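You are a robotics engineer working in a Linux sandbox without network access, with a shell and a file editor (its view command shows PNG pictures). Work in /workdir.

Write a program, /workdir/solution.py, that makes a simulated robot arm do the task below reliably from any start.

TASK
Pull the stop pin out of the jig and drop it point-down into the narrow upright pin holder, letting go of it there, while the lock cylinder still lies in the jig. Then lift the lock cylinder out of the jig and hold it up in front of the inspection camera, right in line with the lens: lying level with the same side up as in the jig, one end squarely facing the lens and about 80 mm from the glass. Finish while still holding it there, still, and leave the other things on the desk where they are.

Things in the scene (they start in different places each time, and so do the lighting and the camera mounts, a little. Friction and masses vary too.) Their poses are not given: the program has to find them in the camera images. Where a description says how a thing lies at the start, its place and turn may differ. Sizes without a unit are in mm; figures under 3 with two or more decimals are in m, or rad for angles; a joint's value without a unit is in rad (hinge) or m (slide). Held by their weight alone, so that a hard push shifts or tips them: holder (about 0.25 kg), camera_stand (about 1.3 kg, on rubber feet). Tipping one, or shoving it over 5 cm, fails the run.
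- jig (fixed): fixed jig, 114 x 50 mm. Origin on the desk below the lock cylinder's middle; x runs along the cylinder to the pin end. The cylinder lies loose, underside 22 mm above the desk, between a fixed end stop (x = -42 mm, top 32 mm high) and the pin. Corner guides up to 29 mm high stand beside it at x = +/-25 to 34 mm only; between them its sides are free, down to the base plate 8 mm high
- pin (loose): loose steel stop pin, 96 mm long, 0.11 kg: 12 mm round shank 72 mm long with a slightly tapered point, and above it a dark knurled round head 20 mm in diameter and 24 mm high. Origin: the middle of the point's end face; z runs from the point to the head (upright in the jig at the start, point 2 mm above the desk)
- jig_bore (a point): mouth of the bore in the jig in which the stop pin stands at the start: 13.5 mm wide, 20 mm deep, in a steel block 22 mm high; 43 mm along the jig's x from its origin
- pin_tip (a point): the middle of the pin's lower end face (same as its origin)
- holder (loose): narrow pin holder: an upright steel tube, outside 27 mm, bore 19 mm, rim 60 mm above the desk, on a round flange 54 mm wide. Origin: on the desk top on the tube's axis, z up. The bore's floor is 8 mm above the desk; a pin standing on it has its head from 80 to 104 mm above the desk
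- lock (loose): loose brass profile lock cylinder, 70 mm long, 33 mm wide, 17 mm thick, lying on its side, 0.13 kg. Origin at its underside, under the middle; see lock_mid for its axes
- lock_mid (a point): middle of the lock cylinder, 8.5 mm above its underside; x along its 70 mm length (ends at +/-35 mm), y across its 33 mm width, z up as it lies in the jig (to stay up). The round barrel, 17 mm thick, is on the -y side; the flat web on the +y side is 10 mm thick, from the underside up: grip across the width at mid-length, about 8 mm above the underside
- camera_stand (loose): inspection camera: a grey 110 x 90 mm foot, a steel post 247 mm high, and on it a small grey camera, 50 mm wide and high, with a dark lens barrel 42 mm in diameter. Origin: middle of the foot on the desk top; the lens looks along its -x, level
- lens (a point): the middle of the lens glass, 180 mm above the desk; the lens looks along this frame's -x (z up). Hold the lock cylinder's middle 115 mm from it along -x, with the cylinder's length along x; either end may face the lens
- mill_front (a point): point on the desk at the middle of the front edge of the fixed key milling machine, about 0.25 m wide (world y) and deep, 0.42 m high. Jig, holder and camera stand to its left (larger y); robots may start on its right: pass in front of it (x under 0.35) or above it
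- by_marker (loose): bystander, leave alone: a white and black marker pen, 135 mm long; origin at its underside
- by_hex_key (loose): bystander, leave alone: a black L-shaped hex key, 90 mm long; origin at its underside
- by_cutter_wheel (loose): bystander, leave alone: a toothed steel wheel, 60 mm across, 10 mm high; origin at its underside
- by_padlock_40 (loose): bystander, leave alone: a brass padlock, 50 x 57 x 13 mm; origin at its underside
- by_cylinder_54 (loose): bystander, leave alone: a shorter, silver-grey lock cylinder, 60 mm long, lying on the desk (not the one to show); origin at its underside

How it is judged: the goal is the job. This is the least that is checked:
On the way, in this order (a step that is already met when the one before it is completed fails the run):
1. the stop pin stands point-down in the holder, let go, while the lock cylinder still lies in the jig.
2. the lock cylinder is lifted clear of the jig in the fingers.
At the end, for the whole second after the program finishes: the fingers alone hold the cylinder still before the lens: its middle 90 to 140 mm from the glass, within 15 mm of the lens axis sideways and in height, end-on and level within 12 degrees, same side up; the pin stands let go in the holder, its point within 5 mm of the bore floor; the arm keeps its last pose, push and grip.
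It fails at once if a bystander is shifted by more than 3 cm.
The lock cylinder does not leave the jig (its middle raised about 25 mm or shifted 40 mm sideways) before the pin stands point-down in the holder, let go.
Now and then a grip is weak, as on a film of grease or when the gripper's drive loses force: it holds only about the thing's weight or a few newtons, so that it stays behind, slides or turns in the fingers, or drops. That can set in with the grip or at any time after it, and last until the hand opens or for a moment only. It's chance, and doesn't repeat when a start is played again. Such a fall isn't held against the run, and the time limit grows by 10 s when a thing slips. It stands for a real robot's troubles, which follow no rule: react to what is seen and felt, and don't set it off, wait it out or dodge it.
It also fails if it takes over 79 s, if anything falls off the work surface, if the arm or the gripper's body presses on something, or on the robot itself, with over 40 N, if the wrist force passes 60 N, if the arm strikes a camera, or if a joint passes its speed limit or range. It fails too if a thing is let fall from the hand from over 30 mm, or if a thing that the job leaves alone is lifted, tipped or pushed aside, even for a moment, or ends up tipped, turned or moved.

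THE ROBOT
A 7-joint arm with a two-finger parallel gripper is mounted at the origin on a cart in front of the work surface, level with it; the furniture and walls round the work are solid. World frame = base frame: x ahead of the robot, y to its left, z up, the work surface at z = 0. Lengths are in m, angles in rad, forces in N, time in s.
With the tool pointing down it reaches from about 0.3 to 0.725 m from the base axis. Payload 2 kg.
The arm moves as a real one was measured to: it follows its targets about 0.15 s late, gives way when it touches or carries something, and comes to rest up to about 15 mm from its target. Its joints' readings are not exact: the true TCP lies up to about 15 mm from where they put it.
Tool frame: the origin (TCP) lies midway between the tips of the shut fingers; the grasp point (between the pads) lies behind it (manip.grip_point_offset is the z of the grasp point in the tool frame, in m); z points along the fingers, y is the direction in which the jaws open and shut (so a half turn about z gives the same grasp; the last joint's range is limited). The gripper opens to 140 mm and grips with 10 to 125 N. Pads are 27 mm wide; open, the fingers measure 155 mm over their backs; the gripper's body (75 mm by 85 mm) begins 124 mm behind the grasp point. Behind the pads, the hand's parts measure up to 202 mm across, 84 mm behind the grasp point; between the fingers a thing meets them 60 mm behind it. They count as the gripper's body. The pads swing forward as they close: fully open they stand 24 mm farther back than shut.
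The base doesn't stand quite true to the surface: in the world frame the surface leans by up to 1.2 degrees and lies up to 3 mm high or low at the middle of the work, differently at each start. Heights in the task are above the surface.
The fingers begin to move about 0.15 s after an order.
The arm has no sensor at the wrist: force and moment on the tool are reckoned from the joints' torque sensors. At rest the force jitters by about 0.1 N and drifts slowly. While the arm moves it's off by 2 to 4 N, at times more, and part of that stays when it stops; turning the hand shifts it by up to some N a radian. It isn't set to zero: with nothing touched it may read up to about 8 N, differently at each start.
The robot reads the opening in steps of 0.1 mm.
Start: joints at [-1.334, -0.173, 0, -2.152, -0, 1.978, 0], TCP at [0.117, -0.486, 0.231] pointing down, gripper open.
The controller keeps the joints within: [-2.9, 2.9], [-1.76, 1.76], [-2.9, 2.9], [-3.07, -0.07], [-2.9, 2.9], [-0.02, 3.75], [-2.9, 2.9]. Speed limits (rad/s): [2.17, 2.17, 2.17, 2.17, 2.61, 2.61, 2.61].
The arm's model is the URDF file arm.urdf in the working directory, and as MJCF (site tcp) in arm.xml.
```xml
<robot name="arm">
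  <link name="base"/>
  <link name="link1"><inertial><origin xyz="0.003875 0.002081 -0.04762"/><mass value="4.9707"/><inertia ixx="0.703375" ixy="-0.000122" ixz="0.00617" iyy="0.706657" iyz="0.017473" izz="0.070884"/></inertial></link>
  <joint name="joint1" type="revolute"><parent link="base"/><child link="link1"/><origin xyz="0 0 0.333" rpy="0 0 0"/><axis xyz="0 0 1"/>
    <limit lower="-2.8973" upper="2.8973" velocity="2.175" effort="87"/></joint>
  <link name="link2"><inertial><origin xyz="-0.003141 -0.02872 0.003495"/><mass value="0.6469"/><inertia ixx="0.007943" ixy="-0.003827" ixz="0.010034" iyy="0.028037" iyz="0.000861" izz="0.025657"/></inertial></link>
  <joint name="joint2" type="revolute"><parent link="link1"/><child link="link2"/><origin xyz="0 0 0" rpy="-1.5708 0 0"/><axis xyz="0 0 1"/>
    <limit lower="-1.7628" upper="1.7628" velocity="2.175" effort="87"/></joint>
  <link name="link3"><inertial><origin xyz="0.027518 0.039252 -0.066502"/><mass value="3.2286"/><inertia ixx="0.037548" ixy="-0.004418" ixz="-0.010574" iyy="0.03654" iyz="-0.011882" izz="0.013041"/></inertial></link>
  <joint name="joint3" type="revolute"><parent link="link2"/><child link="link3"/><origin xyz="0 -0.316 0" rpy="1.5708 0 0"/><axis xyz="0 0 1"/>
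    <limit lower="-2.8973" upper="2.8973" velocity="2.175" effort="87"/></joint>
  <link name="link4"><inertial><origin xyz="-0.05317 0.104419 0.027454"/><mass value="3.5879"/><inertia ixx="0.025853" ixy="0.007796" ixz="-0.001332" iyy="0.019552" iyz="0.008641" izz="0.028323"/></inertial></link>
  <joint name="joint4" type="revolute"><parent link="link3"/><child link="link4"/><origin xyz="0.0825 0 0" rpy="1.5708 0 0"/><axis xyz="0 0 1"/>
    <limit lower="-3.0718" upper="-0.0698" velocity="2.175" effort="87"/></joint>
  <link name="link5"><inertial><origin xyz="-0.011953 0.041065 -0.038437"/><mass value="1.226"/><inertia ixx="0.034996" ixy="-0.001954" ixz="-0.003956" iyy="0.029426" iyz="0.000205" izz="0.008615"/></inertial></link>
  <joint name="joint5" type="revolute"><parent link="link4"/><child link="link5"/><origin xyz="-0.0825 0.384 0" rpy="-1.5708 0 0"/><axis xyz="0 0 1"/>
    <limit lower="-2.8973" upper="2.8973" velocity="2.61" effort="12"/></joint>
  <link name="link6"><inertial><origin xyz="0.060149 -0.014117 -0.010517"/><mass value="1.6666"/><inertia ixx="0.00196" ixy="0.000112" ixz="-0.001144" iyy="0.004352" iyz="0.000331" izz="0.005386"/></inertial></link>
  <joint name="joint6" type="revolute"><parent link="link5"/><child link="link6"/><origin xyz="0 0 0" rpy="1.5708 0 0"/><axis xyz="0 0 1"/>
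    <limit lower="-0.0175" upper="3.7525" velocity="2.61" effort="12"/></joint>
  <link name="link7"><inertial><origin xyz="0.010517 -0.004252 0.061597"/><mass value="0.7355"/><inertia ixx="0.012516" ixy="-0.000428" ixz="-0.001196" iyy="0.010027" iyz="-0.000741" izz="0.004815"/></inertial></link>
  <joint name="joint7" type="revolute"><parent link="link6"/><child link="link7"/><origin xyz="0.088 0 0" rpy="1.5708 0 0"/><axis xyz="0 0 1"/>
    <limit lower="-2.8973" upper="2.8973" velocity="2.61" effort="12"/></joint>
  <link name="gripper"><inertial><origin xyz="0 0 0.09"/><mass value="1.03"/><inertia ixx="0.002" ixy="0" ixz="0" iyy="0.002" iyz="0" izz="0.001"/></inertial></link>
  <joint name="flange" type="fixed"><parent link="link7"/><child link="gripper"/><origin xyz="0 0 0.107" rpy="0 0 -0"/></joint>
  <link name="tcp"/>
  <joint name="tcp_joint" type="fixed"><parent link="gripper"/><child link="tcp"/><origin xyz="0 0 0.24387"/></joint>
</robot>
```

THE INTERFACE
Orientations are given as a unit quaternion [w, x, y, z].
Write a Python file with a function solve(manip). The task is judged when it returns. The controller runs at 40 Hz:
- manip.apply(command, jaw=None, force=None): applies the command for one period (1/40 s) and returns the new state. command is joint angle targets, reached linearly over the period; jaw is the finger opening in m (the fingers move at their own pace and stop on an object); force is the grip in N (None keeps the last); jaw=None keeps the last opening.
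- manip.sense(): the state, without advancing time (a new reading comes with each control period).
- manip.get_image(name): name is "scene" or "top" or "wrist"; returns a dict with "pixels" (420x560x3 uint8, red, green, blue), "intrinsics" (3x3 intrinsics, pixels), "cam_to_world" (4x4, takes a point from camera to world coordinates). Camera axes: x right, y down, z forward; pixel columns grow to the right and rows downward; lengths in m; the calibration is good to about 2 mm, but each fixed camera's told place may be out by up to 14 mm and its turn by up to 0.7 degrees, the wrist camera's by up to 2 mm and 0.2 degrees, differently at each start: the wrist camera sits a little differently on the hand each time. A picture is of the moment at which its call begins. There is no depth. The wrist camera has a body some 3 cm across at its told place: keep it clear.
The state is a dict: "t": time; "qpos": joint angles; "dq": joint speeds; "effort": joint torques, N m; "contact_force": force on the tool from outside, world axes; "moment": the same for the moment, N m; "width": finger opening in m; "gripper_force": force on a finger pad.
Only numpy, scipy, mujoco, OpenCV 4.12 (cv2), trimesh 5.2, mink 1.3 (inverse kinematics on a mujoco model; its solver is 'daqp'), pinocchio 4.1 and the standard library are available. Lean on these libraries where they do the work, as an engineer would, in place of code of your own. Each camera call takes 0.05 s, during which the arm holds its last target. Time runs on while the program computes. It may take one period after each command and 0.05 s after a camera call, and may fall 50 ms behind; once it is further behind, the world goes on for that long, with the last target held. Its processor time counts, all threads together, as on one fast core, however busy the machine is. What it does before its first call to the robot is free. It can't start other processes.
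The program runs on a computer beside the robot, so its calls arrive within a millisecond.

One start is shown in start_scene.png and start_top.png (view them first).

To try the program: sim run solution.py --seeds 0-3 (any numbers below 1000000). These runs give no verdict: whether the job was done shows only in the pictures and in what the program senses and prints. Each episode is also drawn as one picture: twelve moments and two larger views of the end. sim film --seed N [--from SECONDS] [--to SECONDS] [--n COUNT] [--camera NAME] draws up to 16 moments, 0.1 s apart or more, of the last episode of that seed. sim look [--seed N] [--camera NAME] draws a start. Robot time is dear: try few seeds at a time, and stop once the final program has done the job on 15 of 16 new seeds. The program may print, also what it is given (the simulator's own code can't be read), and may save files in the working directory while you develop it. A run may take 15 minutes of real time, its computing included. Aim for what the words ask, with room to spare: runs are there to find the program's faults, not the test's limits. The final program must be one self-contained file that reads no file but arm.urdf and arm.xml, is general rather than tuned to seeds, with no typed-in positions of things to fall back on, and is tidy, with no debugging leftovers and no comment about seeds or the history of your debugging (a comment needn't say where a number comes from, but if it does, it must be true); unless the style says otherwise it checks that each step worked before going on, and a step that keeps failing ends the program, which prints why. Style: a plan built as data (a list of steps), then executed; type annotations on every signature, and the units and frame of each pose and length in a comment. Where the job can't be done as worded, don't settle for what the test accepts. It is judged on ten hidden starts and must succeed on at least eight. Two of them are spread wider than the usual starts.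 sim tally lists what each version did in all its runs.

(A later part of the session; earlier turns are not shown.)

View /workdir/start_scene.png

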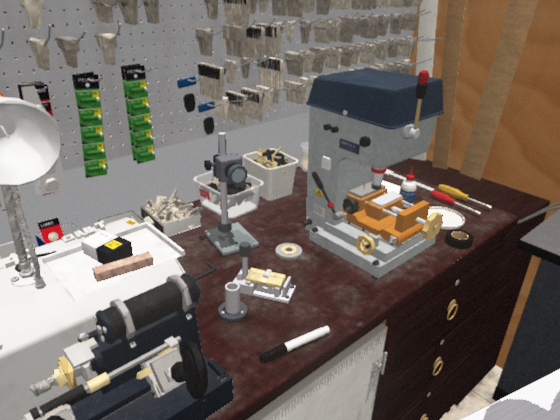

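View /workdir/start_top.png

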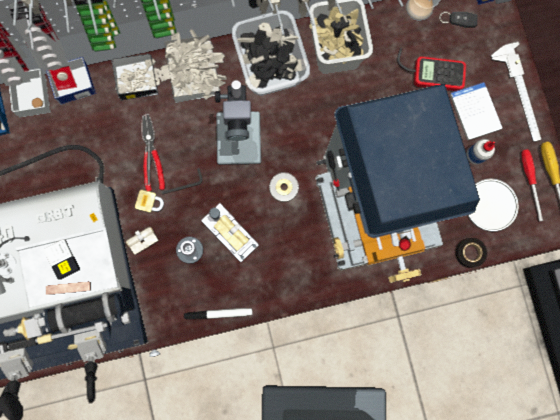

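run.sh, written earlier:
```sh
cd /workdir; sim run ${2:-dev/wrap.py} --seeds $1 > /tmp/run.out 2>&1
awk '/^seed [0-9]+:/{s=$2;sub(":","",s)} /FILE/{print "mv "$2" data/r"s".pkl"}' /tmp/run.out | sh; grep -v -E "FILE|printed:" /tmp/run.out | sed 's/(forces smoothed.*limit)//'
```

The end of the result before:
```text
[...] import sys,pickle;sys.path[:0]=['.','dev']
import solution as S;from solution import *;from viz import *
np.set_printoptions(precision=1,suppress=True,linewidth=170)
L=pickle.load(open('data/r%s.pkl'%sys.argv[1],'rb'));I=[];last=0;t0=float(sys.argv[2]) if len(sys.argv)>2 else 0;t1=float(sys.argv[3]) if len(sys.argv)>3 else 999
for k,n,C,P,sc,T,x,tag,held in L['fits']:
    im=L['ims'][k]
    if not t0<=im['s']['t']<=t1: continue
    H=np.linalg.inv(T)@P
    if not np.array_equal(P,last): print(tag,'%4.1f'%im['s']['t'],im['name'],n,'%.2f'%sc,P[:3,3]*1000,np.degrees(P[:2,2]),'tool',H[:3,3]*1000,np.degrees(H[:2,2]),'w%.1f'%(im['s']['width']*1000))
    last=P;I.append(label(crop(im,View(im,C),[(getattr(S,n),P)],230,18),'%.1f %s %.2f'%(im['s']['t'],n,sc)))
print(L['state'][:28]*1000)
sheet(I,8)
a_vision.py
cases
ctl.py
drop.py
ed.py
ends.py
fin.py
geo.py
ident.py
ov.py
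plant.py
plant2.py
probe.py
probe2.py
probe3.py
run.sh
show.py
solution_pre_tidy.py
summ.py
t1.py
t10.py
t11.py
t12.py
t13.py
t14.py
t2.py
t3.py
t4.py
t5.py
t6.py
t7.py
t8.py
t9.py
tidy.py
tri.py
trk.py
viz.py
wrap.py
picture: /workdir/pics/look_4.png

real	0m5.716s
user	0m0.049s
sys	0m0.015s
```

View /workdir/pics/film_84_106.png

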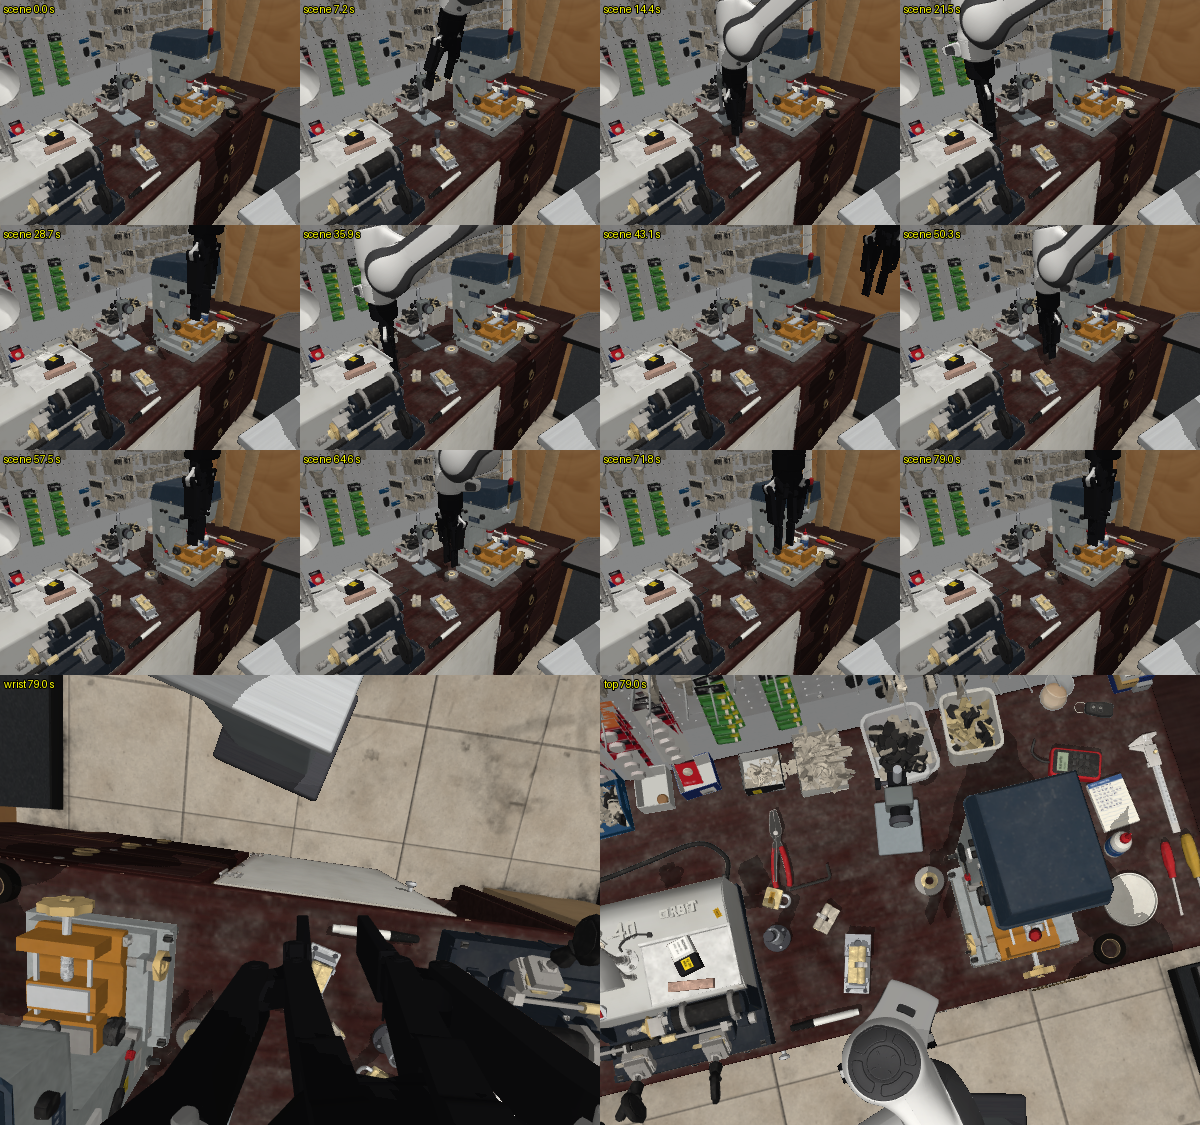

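```bash
cd /workdir && mkdir -p data/looks && for s in $(seq 1000 1099); do f=$(sim look --seed $s --camera top | awk '{print $2}'); mv $f data/looks/$s.png; done; python -c "
import cv2;print(cv2.imread('data/looks/1000.png').shape)"; cat dev/t13.py dev/t14.py; ls data | head -80
```

```text
(420, 560, 3)
import sys,pickle,time;sys.path[:0]=['.','dev']
import solution as S;from solution import *
from multiprocessing import Pool
def mk(sd):
    L=pickle.load(open('data/r%s.pkl'%sd,'rb'));K=Kinematics();E=Estimate(K);E.state=L['state'];J=Job.__new__(Job);J.kinematics=K;J.estimate=E;J.mill=L['mill'];J.blocked=set();J.pin_placed=False
    im=L['ims'][0];J.first_top=Shot('top',im,0,View(im,E.camera('top',im['cam_to_world'],0)))
    class A:
        planned=K.solve(LEFT_OF_MILL,np.array([.5,-.5,0,-2.3,0,1.8,0]));opening=.05;squeeze=0;T=0;set_jaws=lambda s,w:0
        tool=property(lambda s:K.tool(s.planned))
        def move(s,t,*a,**k): p=K.line(s.planned,t);s.planned=p[-1];s.T+=1.875*abs(np.diff(p,axis=0)).max(1).sum()/1.4
    J.arm=A();J.stage='take'
    def take(item,above,grasp,standoff=0): J.arm.move(above);J.arm.move(grasp);J.held=np.linalg.inv(grasp)@J.rest_pose();J.stage='place'
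    def put(item): t=J.rest_pose()@np.linalg.inv(J.held);J.arm.move(moved(t,.11*UP));J.arm.move(t);J.stage='after'
    J.take=take;J.put_down=put;J.lift=lambda i,h:J.arm.move(moved(J.arm.tool,h*UP));J.carry_to=lambda i,t,*a,**k:J.arm.move(t)
    return J
def go(a):
    sd,yaw=a;J=mk(sd);J.set_rest_pose(J.estimate.thing('stand')@pose((-.17,0,0),yaw)@CYLINDER.lying);J.arm.move(hand_down((*J.rest_pose()[:2,3],.135),0,-.1));t=time.process_time();J.arm.T=0
    try: J.turn_lock_over();J.grip_lock();return 'ok %4.1f+%3.1f'%(J.arm.T,time.process_time()-t)
    except StepFailed: return '%-11s'%J.stage
if __name__=='__main__':
  P=Pool(4)
  for sd in(1,2,3,8,9,10,13,15,17,22,23,24,25): print(sd,P.map(go,[(sd,y) for y in(-.6,0,.6,1.6,2.5,3.14,3.7,4.7)]))
import sys,glob;sys.path[:0]=['.','dev']
from t13 import *
np.set_printoptions(precision=2,suppress=True,linewidth=200)
def sv(f):
    D=pickle.load(open(f,'rb'))
    class M: sense=lambda s:D['s'];get_image=lambda s,n:D[n]
    J=Job(M());r=[];sa=J.sight_all;J.sight_all=lambda *a:r.append(len(sa(*a)));J.survey();return f[-8:],J.estimate.state[28:],r,J.mill[:2,3],round(heading(J.mill[:,0]),2)
def go(i):
    r=np.random.default_rng(i);J=mk(13);x=J.estimate.state;u=r.uniform;Mi=np.linalg.inv(J.mill)
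    while 1:
        x[28:]=u(.40,.59),u(.11,.36),u(-.85,.6),u(.38,.63),u(.2,.42),0,u(.66,.81),u(.14,.31),u(-.42,.42)
        T=J.estimate.thing;ym=lambda n,p=(0,0,0):carry(Mi@T(n),p)[1]-.093
        if np.hypot(*(x[28:30]-x[31:33]))>.08 and ym('jig')>.07 and ym('holder')<.375 and np.hypot(*(x[28:30]-x[34:36]))>.14 and np.hypot(*(x[31:33]-x[34:36]))>.12 and ym('stand')>.04: break
    rep='%s jig %.0f show %.0f'%(x[28:],ym('jig')*1e3,ym('stand',(-.155,0,0))*1e3)
    J.shoot=lambda n:0;J.sight_all=lambda *a:['stand'];J.sight=lambda *a:1;J.find_mill=lambda g:0;J.see_held=lambda i:J.held
    def ins():
        for h in(.085,.008): J.arm.move(J.over_holder(J.arm.tool,J.held,h))
        J.back_off(STOP_PIN);J.resting=LOCK_IN_JIG
    def show(): J.choose([Option([(J.on_show(J.held),.033)],0)])
    J.resting=PIN_IN_JIG
    for f in(J.look_over_desk,J.look_at_stand,J.grip_pin,J.lift_pin,J.carry_pin,ins,J.grip_lock,J.lift_lock,show):
        try: f()
        except StepFailed as e: return f.__name__+' '+rep
P=Pool(4)
if len(sys.argv)>1:
  for r in P.map(sv,sorted(glob.glob('data/probe*')+glob.glob('data/start*'))): print(*r)
R=[r for r in P.map(go,range(300)) if r];print(len(R));print('\n'.join(sorted(R)))
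P.npy
P2.npy
lk0
looks
p2.pkl
probe_1799215060076.pkl
probe_1799215062946.pkl
probe_1799215065071.pkl
probe_1799215065626.pkl
probe_1799215073230.pkl
probe_1799215076975.pkl
probe_1799215077545.pkl
probe_1799215078560.pkl
probe_1799215085618.pkl
probe_1799215089446.pkl
probe_1799215090537.pkl
probe_1799215091118.pkl
r0.pkl
r1.pkl
r10.pkl
r11.pkl
r13.pkl
r14.pkl
r15.pkl
r16.pkl
r17.pkl
r19.pkl
r2.pkl
r20.pkl
r21.pkl
r22.pkl
r23.pkl
r24.pkl
r25.pkl
r3.pkl
r4.pkl
r5.pkl
r6.pkl
r7.pkl
r8.pkl
r9.pkl
start_12.pkl
start_13.pkl
start_14.pkl
start_15.pkl
start_16.pkl
start_17.pkl
start_18.pkl
start_19.pkl
start_20.pkl
start_21.pkl
start_22.pkl
start_23.pkl
start_24.pkl
start_25.pkl
start_26.pkl
start_27.pkl
start_28.pkl
start_29.pkl
start_30.pkl
start_31.pkl
start_32.pkl
start_33.pkl
start_34.pkl
start_35.pkl
v104.txt
```

```bash
cd /workdir && cat > dev/t15.py <<'EOF'
import sys,glob,pickle;sys.path[:0]=['.','dev']
from solution import *
from multiprocessing import Pool
np.set_printoptions(precision=2,suppress=True,linewidth=200)
Ds=[pickle.load(open(f,'rb')) for f in sorted(glob.glob('data/start*'))];D=Ds[0]
C=np.mean([d['top']['cam_to_world'] for d in Ds],0);u,_,v=np.linalg.svd(C[:3,:3]);C[:3,:3]=u@v
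K=np.mean([d['top']['intrinsics'] for d in Ds],0)
def sv(f):
    px=cv2.imread(f)[...,::-1].copy()
    class M: sense=lambda s:D['s'];get_image=lambda s,n:dict(pixels=px,intrinsics=K,cam_to_world=C)
    J=Job(M());J.sight_all=lambda *a:0;err=''
    try: J.survey()
    except StepFailed as e: err=str(e)
    v=J.first_top.view;im=px[...,::-1].copy();sc=[]
    for sh,P in((JIG_WITH_PIN,J.estimate.thing('jig')),(HOLDER,J.estimate.thing('holder')),(STAND,J.estimate.thing('stand')),(HOOD,J.mill)):
        sc.append(score([v],sh,P))
        for p in v.outline(sh,P)[1][::2]: cv2.circle(im,tuple(int(round(c)) for c in p),0,(0,255,0))
    im=im[60:360,110:410].copy();cv2.putText(im,f[-8:-4],(2,14),0,.5,(0,255,255))
    return f[-8:-4],J.estimate.state[28:],np.array(sc),err,im,J.mill
R=Pool(4).map(sv,sorted(glob.glob('data/looks/*.png')))
X=np.array([r[1] for r in R]);print(np.percentile(X,[0,5,50,95,100],axis=0));print(np.percentile([r[2] for r in R],[0,5,50],axis=0))
for r in R:
    if r[3] or r[2].min()<.55 or r[1][4]>.4: print(*r[:4])
z=np.abs((X-np.median(X,0))/(X.std(0)+1e-9))[:,[0,1,2,3,4,6,7,8]].max(1);o=np.argsort(-z)[:24]
cv2.imwrite('pics/a.png',np.vstack([np.hstack([R[i][4] for i in o[k:k+6]]) for k in range(0,24,6)]))
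pickle.dump([(r[0],r[1],r[5]) for r in R],open('data/layouts.pkl','wb'))
EOF
OMP_NUM_THREADS=1 python dev/t15.py
```

View /workdir/pics/a.png

```text
[[ 0.41  0.12 -0.72  0.38  0.21 -0.01  0.66  0.12 -0.31]
 [ 0.44  0.13 -0.56  0.41  0.25 -0.01  0.69  0.16 -0.25]
 [ 0.48  0.21  0.01  0.47  0.34 -0.    0.73  0.23 -0.04]
 [ 0.54  0.31  0.61  0.57  0.4   0.    0.78  0.27  0.27]
 [ 0.57  0.34  0.8   0.59  0.43  0.01  0.8   0.29  0.3 ]]
[[0.61 0.65 0.36 0.56]
 [0.64 0.76 0.4  0.62]
 [0.68 0.83 0.59 0.74]]
1001 [ 0.45  0.15  0.47  0.45  0.29  0.    0.74  0.2  -0.16] [0.67 0.88 0.43 0.77] 
1006 [ 0.48  0.2  -0.24  0.45  0.36  0.    0.76  0.29  0.28] [0.71 0.88 0.42 0.67] 
1007 [ 0.46  0.14  0.01  0.52  0.32 -0.    0.79  0.15 -0.09] [0.67 0.82 0.42 0.79] 
1008 [ 0.47  0.32  0.63  0.57  0.28 -0.    0.75  0.22  0.2 ] [0.71 0.83 0.47 0.75] 
1009 [ 0.49  0.26 -0.15  0.57  0.37 -0.    0.75  0.27 -0.12] [0.66 0.84 0.48 0.72] 
1010 [ 0.51  0.23  0.07  0.45  0.31 -0.    0.77  0.23 -0.2 ] [0.66 0.81 0.51 0.74] 
1011 [ 0.53  0.22 -0.56  0.47  0.31 -0.    0.7   0.24  0.09] [0.65 0.83 0.51 0.77] 
1012 [ 0.5   0.22  0.03  0.47  0.35 -0.    0.75  0.16  0.18] [0.65 0.81 0.54 0.7 ] 
1014 [ 0.49  0.31  0.22  0.41  0.41 -0.    0.72  0.21 -0.06] [0.65 0.79 0.6  0.76] 
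1016 [ 0.51  0.27 -0.25  0.57  0.36 -0.    0.76  0.19  0.25] [0.66 0.87 0.36 0.68] 
1019 [ 0.45  0.18  0.17  0.51  0.43 -0.    0.77  0.23  0.21] [0.66 0.81 0.66 0.77] 
1020 [ 0.53  0.19  0.12  0.47  0.31  0.    0.79  0.2  -0.13] [0.63 0.81 0.42 0.72] 
1021 [ 0.53  0.25  0.05  0.5   0.35  0.    0.76  0.26 -0.22] [0.64 0.83 0.43 0.74] 
1024 [ 0.51  0.2   0.38  0.59  0.34 -0.    0.78  0.2  -0.22] [0.69 0.71 0.55 0.72] 
1026 [ 0.45  0.2  -0.08  0.56  0.26 -0.    0.74  0.22 -0.08] [0.66 0.79 0.53 0.76] 
1027 [ 0.52  0.18 -0.68  0.44  0.27  0.    0.77  0.18  0.29] [0.64 0.85 0.39 0.78] 
1028 [ 0.57  0.24 -0.65  0.47  0.41  0.    0.78  0.16 -0.25] [0.67 0.85 0.39 0.68] 
1029 [ 0.55  0.22 -0.07  0.43  0.4  -0.    0.73  0.28  0.25] [0.71 0.85 0.54 0.7 ] 
1031 [ 0.55  0.14  0.18  0.45  0.29  0.    0.8   0.17 -0.07] [0.61 0.87 0.4  0.75] 
1032 [ 0.57  0.28 -0.    0.47  0.38  0.    0.73  0.25  0.23] [0.66 0.81 0.46 0.73] 
1034 [ 0.49  0.2   0.43  0.44  0.35  0.    0.72  0.21 -0.09] [0.68 0.82 0.42 0.76] 
1040 [ 0.49  0.14 -0.14  0.48  0.25  0.01  0.77  0.22 -0.01] [0.68 0.83 0.44 0.77] 
1046 [ 0.48  0.27 -0.04  0.44  0.37  0.    0.74  0.26 -0.18] [0.69 0.86 0.52 0.76] 
1055 [ 0.53  0.27 -0.01  0.49  0.36 -0.01  0.73  0.16 -0.01] [0.66 0.8  0.55 0.76] 
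1057 [ 0.46  0.18 -0.29  0.43  0.34  0.    0.76  0.17 -0.23] [0.7  0.82 0.43 0.78] 
1058 [ 0.45  0.21  0.37  0.59  0.21  0.    0.7   0.22 -0.08] [0.65 0.76 0.45 0.75] 
1060 [ 0.5   0.16 -0.07  0.45  0.37  0.    0.76  0.22 -0.13] [0.7  0.87 0.46 0.75] 
1061 [ 0.45  0.27  0.02  0.46  0.4   0.    0.73  0.26 -0.23] [0.71 0.85 0.54 0.76] 
1062 [ 0.52  0.28 -0.26  0.43  0.41  0.    0.71  0.27 -0.04] [0.7  0.86 0.68 0.74] 
1064 [ 0.48  0.26  0.08  0.55  0.37 -0.    0.72  0.23  0.27] [0.65 0.83 0.52 0.66] 
1065 [0.51 0.24 0.26 0.55 0.35 0.   0.79 0.16 0.21] [0.68 0.84 0.42 0.74] 
1070 [ 0.45  0.16 -0.35  0.45  0.36 -0.    0.75  0.26 -0.3 ] [0.69 0.82 0.47 0.74] 
1076 [ 0.49  0.21 -0.12  0.54  0.38  0.    0.75  0.27  0.24] [0.66 0.85 0.48 0.77] 
1078 [ 0.47  0.19  0.05  0.48  0.3   0.    0.77  0.15 -0.24] [0.7  0.88 0.45 0.69] 
1079 [0.45 0.17 0.09 0.53 0.26 0.   0.78 0.24 0.12] [0.64 0.86 0.43 0.7 ] 
1080 [0.51 0.31 0.43 0.54 0.21 0.   0.75 0.21 0.  ] [0.67 0.8  0.44 0.71] 
1081 [ 0.49  0.15 -0.69  0.57  0.25  0.    0.71  0.23 -0.1 ] [0.68 0.65 0.37 0.71] 
1082 [ 0.54  0.3   0.56  0.49  0.41 -0.01  0.75  0.26  0.04] [0.69 0.82 0.69 0.73] 
1083 [ 0.47  0.2  -0.09  0.48  0.31  0.    0.74  0.22 -0.04] [0.67 0.88 0.46 0.76] 
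1084 [ 0.45  0.2  -0.62  0.51  0.33 -0.    0.78  0.19 -0.19] [0.71 0.81 0.44 0.76] 
1087 [ 0.47  0.16 -0.72  0.47  0.34  0.    0.76  0.24 -0.04] [0.68 0.78 0.44 0.76] 
1088 [ 0.52  0.18  0.21  0.45  0.26 -0.    0.75  0.24 -0.17] [0.66 0.87 0.46 0.73] 
1091 [ 0.52  0.23 -0.17  0.46  0.33  0.    0.72  0.2  -0.24] [0.67 0.88 0.53 0.71] 
1092 [ 0.41  0.22  0.78  0.51  0.32  0.01  0.69  0.16 -0.2 ] [0.68 0.83 0.54 0.77] 
1093 [ 0.55  0.21  0.31  0.46  0.32  0.    0.76  0.21 -0.17] [0.65 0.84 0.39 0.68]
```

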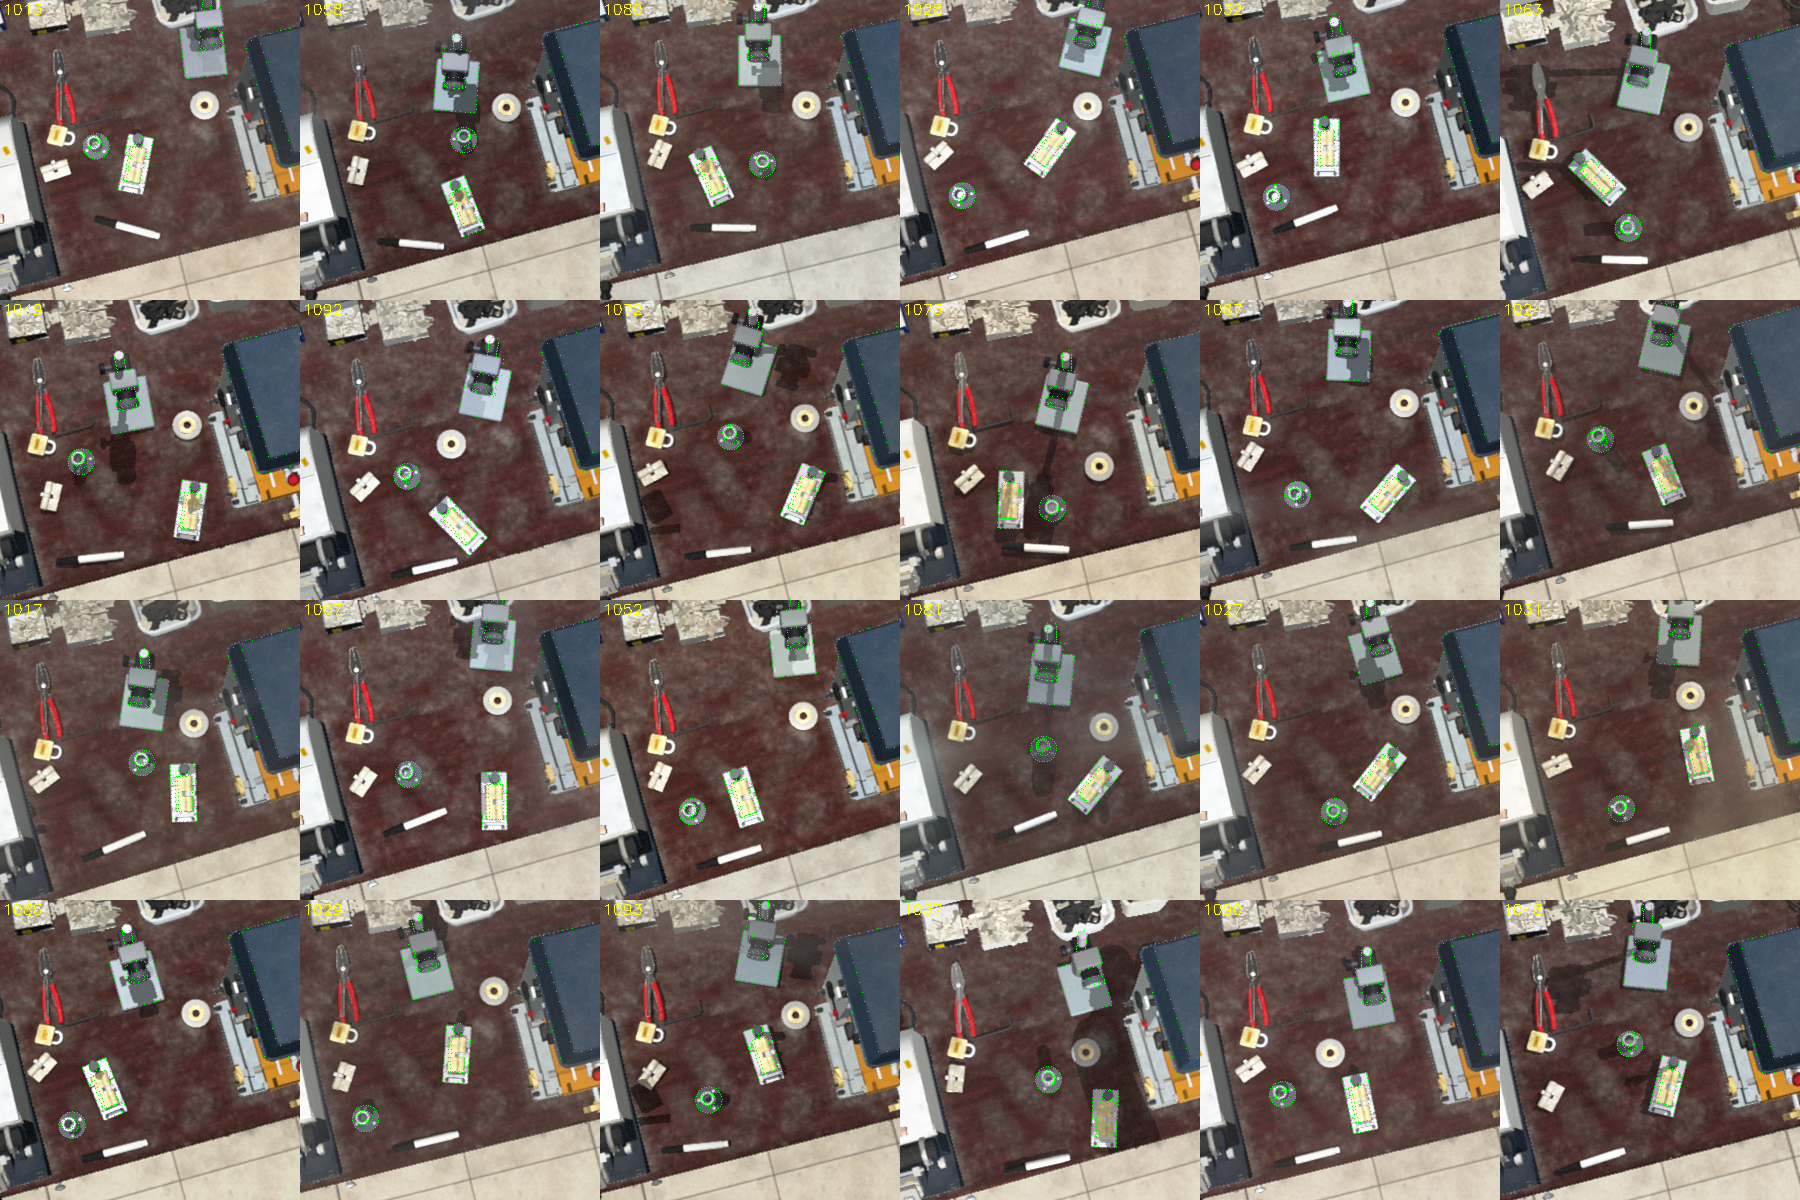

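```bash
cd /workdir && cat > dev/stop.py <<'EOF'
# wrapper that ends the run after 38 s
exec(open('dev/wrap.py').read().replace('def solve(','def solve0('))
class End(Exception): pass
def solve(manip):
    def hook(J,L,k):
        if manip.sense()['t']>39: raise End()
        return k
    solve0(manip,hook)
EOF
sh dev/run.sh 106 dev/stop.py | tail -8; python dev/show.py 106 0 40
```

View /workdir/pics/a.png

```text
      File "<string>", line 12, in apply
      File "/workdir/dev/stop.py", line 6, in hook
        if manip.sense()['t']>39: raise End()
                                  ^^^^^^^^^^^
    program.End
    0.1 s  survey | 1.2 s  pass mill | 4.7 s  look over desk | 6.6 s  look at stand | 8.5 s  find pin | 8.5 s  grip pin | 13.3 s  lift pin | 15.4 s  carry pin | 17.5 s  insert pin | 20.2 s  release pin | 'release pin' failed: the cameras do not show the pin standing in the holder. | 24.4 s  find pin | 30.4 s  lay pin clear | 'lay pin clear' failed: the wrist camera does not show the pin. | 34.4 s  find pin
seed 106 drawn, picture: /workdir/pics/film_85_106.png
1 run
best  0.1 top JIG_WITH_PIN 0.72 [466.6 261.3  -0. ] [-0.9 -0.5] tool [-643.8 -514.9  231.4] [0.1 0.9] w140.0
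best  0.1 top HOLDER 0.85 [515.5 419.7  -0. ] [-0.2  0.1] tool [-786.3 -599.6  231.8] [-0.3  0.1] w140.0
best  0.1 top STAND 0.81 [746.2 184.9  -0. ] [-1.5 -0.9] tool [-504.  -768.7  231.1] [0.3 1.7] w140.0
best  0.1 top JIG_WITH_PIN 0.73 [467.7 261.7  -3.2] [-2.2 -0.8] tool [-643.9 -516.   234.7] [0.2 2.3] w140.0
best  0.1 top HOLDER 0.84 [509.7 420.1 -22.1] [0.1 0.4] tool [-788.  -594.   253.9] [-0.5 -0.2] w140.0
best  0.1 top STAND 0.81 [740.5 183.2   1.7] [-1.3 -0.8] tool [-503.7 -762.8  229.3] [0.3 1.5] w140.0
best  1.0 scene JIG_WITH_PIN 0.59 [470.5 270.7   6.5] [-0.2 -0.7] tool [-652.1 -520.9  224.9] [0.5 0.3] w140.0
best  1.0 scene HOLDER 0.27 [508.8 441.2  34.7] [ 2.4 -2.2] tool [-808.9 -598.1  197.1] [ 2.5 -1.8] w140.0
best  1.0 scene STAND 0.61 [728.4 197.8  12.3] [-2.3 -0.2] tool [-520.7 -754.5  218.8] [-0.4  2.3] w140.0
best  0.1 top HOOD 0.60 [627.8 -34.7  -0. ] [0. 0.] tool [-318.3 -602.2  230.7] [-0.1  0. ] w140.0
best  6.6 wrist JIG_WITH_PIN 0.72 [479.8 259.1  10.8] [-2.6  1. ] tool [-122.3   19.8  191.3] [ 0.4 -2.8] w100.0
best  6.6 wrist HOLDER 0.83 [522.7 427.4  -1. ] [-0.8 -0. ] tool [ 44.8  27.7 196.6] [ 0.6 -2.3] w100.0
best  6.6 wrist STAND 0.19 [746.3 196.1   7.5] [-1.  -1.2] tool [-126.   303.8  177.3] [-0.5 -2.1] w100.0
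best  8.4 wrist JIG_WITH_PIN 0.62 [472.3 268.4   4.7] [-1.  -0.2] tool [-185.8  -94.9  194.4] [19.9 -0.2] w100.0
best  8.4 wrist HOLDER 0.85 [521.3 429.7   0.9] [-1.  -0.6] tool [-124.9 -250.3  223. ] [19.8  0.1] w100.0
best  8.4 wrist STAND 0.64 [749.2 192.3   2. ] [-1.2 -0.6] tool [ 64.   10.1 293.2] [19.6  0.2] w100.0
best  0.1 top HOOD 0.64 [636.6 -25.1   1.5] [-1.1 -0.4] tool [-64.2 215.2 244.2] [19.7  0.1] w140.0
best 10.8 wrist JIG_WITH_PIN 0.66 [471.  270.    0.5] [-1.4 -0.4] tool [-38.  -24.2 116.7] [-0.1 -0.2] w44.0
best 10.8 wrist PIN_HEAD 0.66 [513.6 269.3   3. ] [-1.2 -0.4] tool [ -1.9  -0.7 115.4] [ 0.  -0.1] w44.0
fit 14.2 wrist PIN 0.29 [512.9 270.2  12.9] [-1.2 -0.8] tool [-0.  -0.8 65.1] [-0.3  0.2] w16.0
fit 14.2 scene PIN 0.24 [512.5 269.5  12.9] [-1.2 -0.8] tool [-0.7 -0.4 65.2] [-0.3  0.2] w16.0
best 14.2 wrist PIN 0.30 [513.  271.5  12.4] [-1.2 -1.7] tool [ 0.8 -1.7 65.7] [-0.8  0.9] w16.0
best 17.1 wrist HOLDER 0.89 [519.2 429.2  -2.6] [-1.5  0.1] tool [-29.2   1.1 154.2] [ 1.1 -1.3] w16.0
fit 17.2 wrist PIN 0.40 [518.6 457.   87.9] [ 0.2 -1.9] tool [ 0.2 -1.2 65.3] [-0.5  0.5] w16.0
fit 17.2 scene PIN -0.01 [518.7 456.2  88.1] [ 0.2 -1.9] tool [-0.7 -1.  65.1] [-0.5  0.5] w16.0
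best 17.2 wrist PIN 0.25 [518.2 457.6  85.9] [ 0.5 -1.9] tool [ 0.7 -1.7 67.3] [-0.5  0.8] w16.0
best 22.1 wrist PIN_HEAD 0.49 [518.3 428.4   9.4] [ 0.2 -1.1] tool [ -2.5  -1.7 125.8] [0.4 0.5] w44.0
best 24.4 scene PIN_HEAD 0.13 [518.3 428.7  10.6] [-0.4  3.8] tool [  46.2 -159.3  153. ] [ 0.7 -4.3] w44.0
best 24.4 wrist PIN_HEAD 0.10 [512.6 269.2   4.9] [ 3.8 -0.5] tool [ 42.9   0.4 157.2] [ 4.9 -0. ] w44.0
best 24.4 wrist PIN_HEAD 0.51 [518.8 428.7  10. ] [ 0.8 -0.6] tool [  46.7 -159.2  153.6] [1.9 0.1] w44.0
best 27.7 top HOLDER 0.65 [516.5 425.5  20.3] [1.5 1.3] tool [ 277.6 -126.4  279. ] [ 1.8 -0.6] w44.0
best 27.7 scene HOLDER 0.27 [510.1 447.1  38.3] [ 1.8 -1.5] tool [ 280.7 -148.9  261.2] [1.  2.1] w44.0
best 27.7 top PIN_HEAD 0.16 [512.  269.1   3.1] [-1.6  5.2] tool [212.2  15.7 298. ] [ 0.5 -5.4] w44.0
best 27.7 top PIN_HEAD 0.30 [518.8 428.9  10.1] [-0.6 -1. ] tool [ 280.8 -128.7  291.3] [-0.9  0.7] w44.0
best 27.7 top PIN 0.27 [585.8 396.8  23.4] [-40.9  17.1] tool [329.9 -73.  278.1] [-31.  -31.7] w44.0
best 27.7 top PIN 0.19 [596.4 393.8   9.5] [-47.6  29.4] tool [338.4 -66.  292. ] [-32.3 -45.7] w44.0
best 27.7 top PIN 0.34 [536.2 309.3   8.1] [  1.3 -57.2] tool [250.  -11.9 293.4] [-21.2  53.2] w44.0
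best 27.7 top PIN 0.41 [521.1 291.8  20. ] [  0.1 -53.8] tool [229.2  -1.7 281.5] [-21.   49.5] w44.0
best 27.7 top PIN 0.20 [607.9 438.   43.7] [-57.3  -0.9] tool [ 366.3 -102.2  257.8] [-53.1 -21.6] w44.0
best 27.7 top PIN 0.38 [518.1 424.9   9.8] [-0.2  1.6] tool [ 278.5 -125.3  291.6] [ 0.5 -1.5] w44.0
best 34.3 wrist PIN 0.28 [537.  290.7  22.2] [ -3.  -53.7] tool [-77.  -15.2  48. ] [53.5  3.1] w32.0
fit 34.3 wrist PIN 0.28 [537.  290.7  21.8] [ -3.  -53.7] tool [-77.  -15.2  48.4] [53.5  3.1] w32.0
best 35.7 wrist PIN_HEAD 0.21 [512.  268.9   3.8] [ 1.  -3.5] tool [-55.4  11.6 131.5] [ 3.2 -2.1] w32.0
best 35.7 wrist PIN_HEAD 0.07 [519.1 429.1  11. ] [-3.6 -5.5] tool [-215.5    2.9  125.4] [5.1 2.6] w32.0
[ -4.8  10.9  11.5  -5.3  21.2   8.8 -20.2   0.   -1.1  -0.2  -0.3   1.4  -0.1  -7.5  -5.5   1.   -2.3  -1.   -0.1  -1.7   7.4  -8.6   4.6   4.7   1.1   0.6 -18.    7.1]
```

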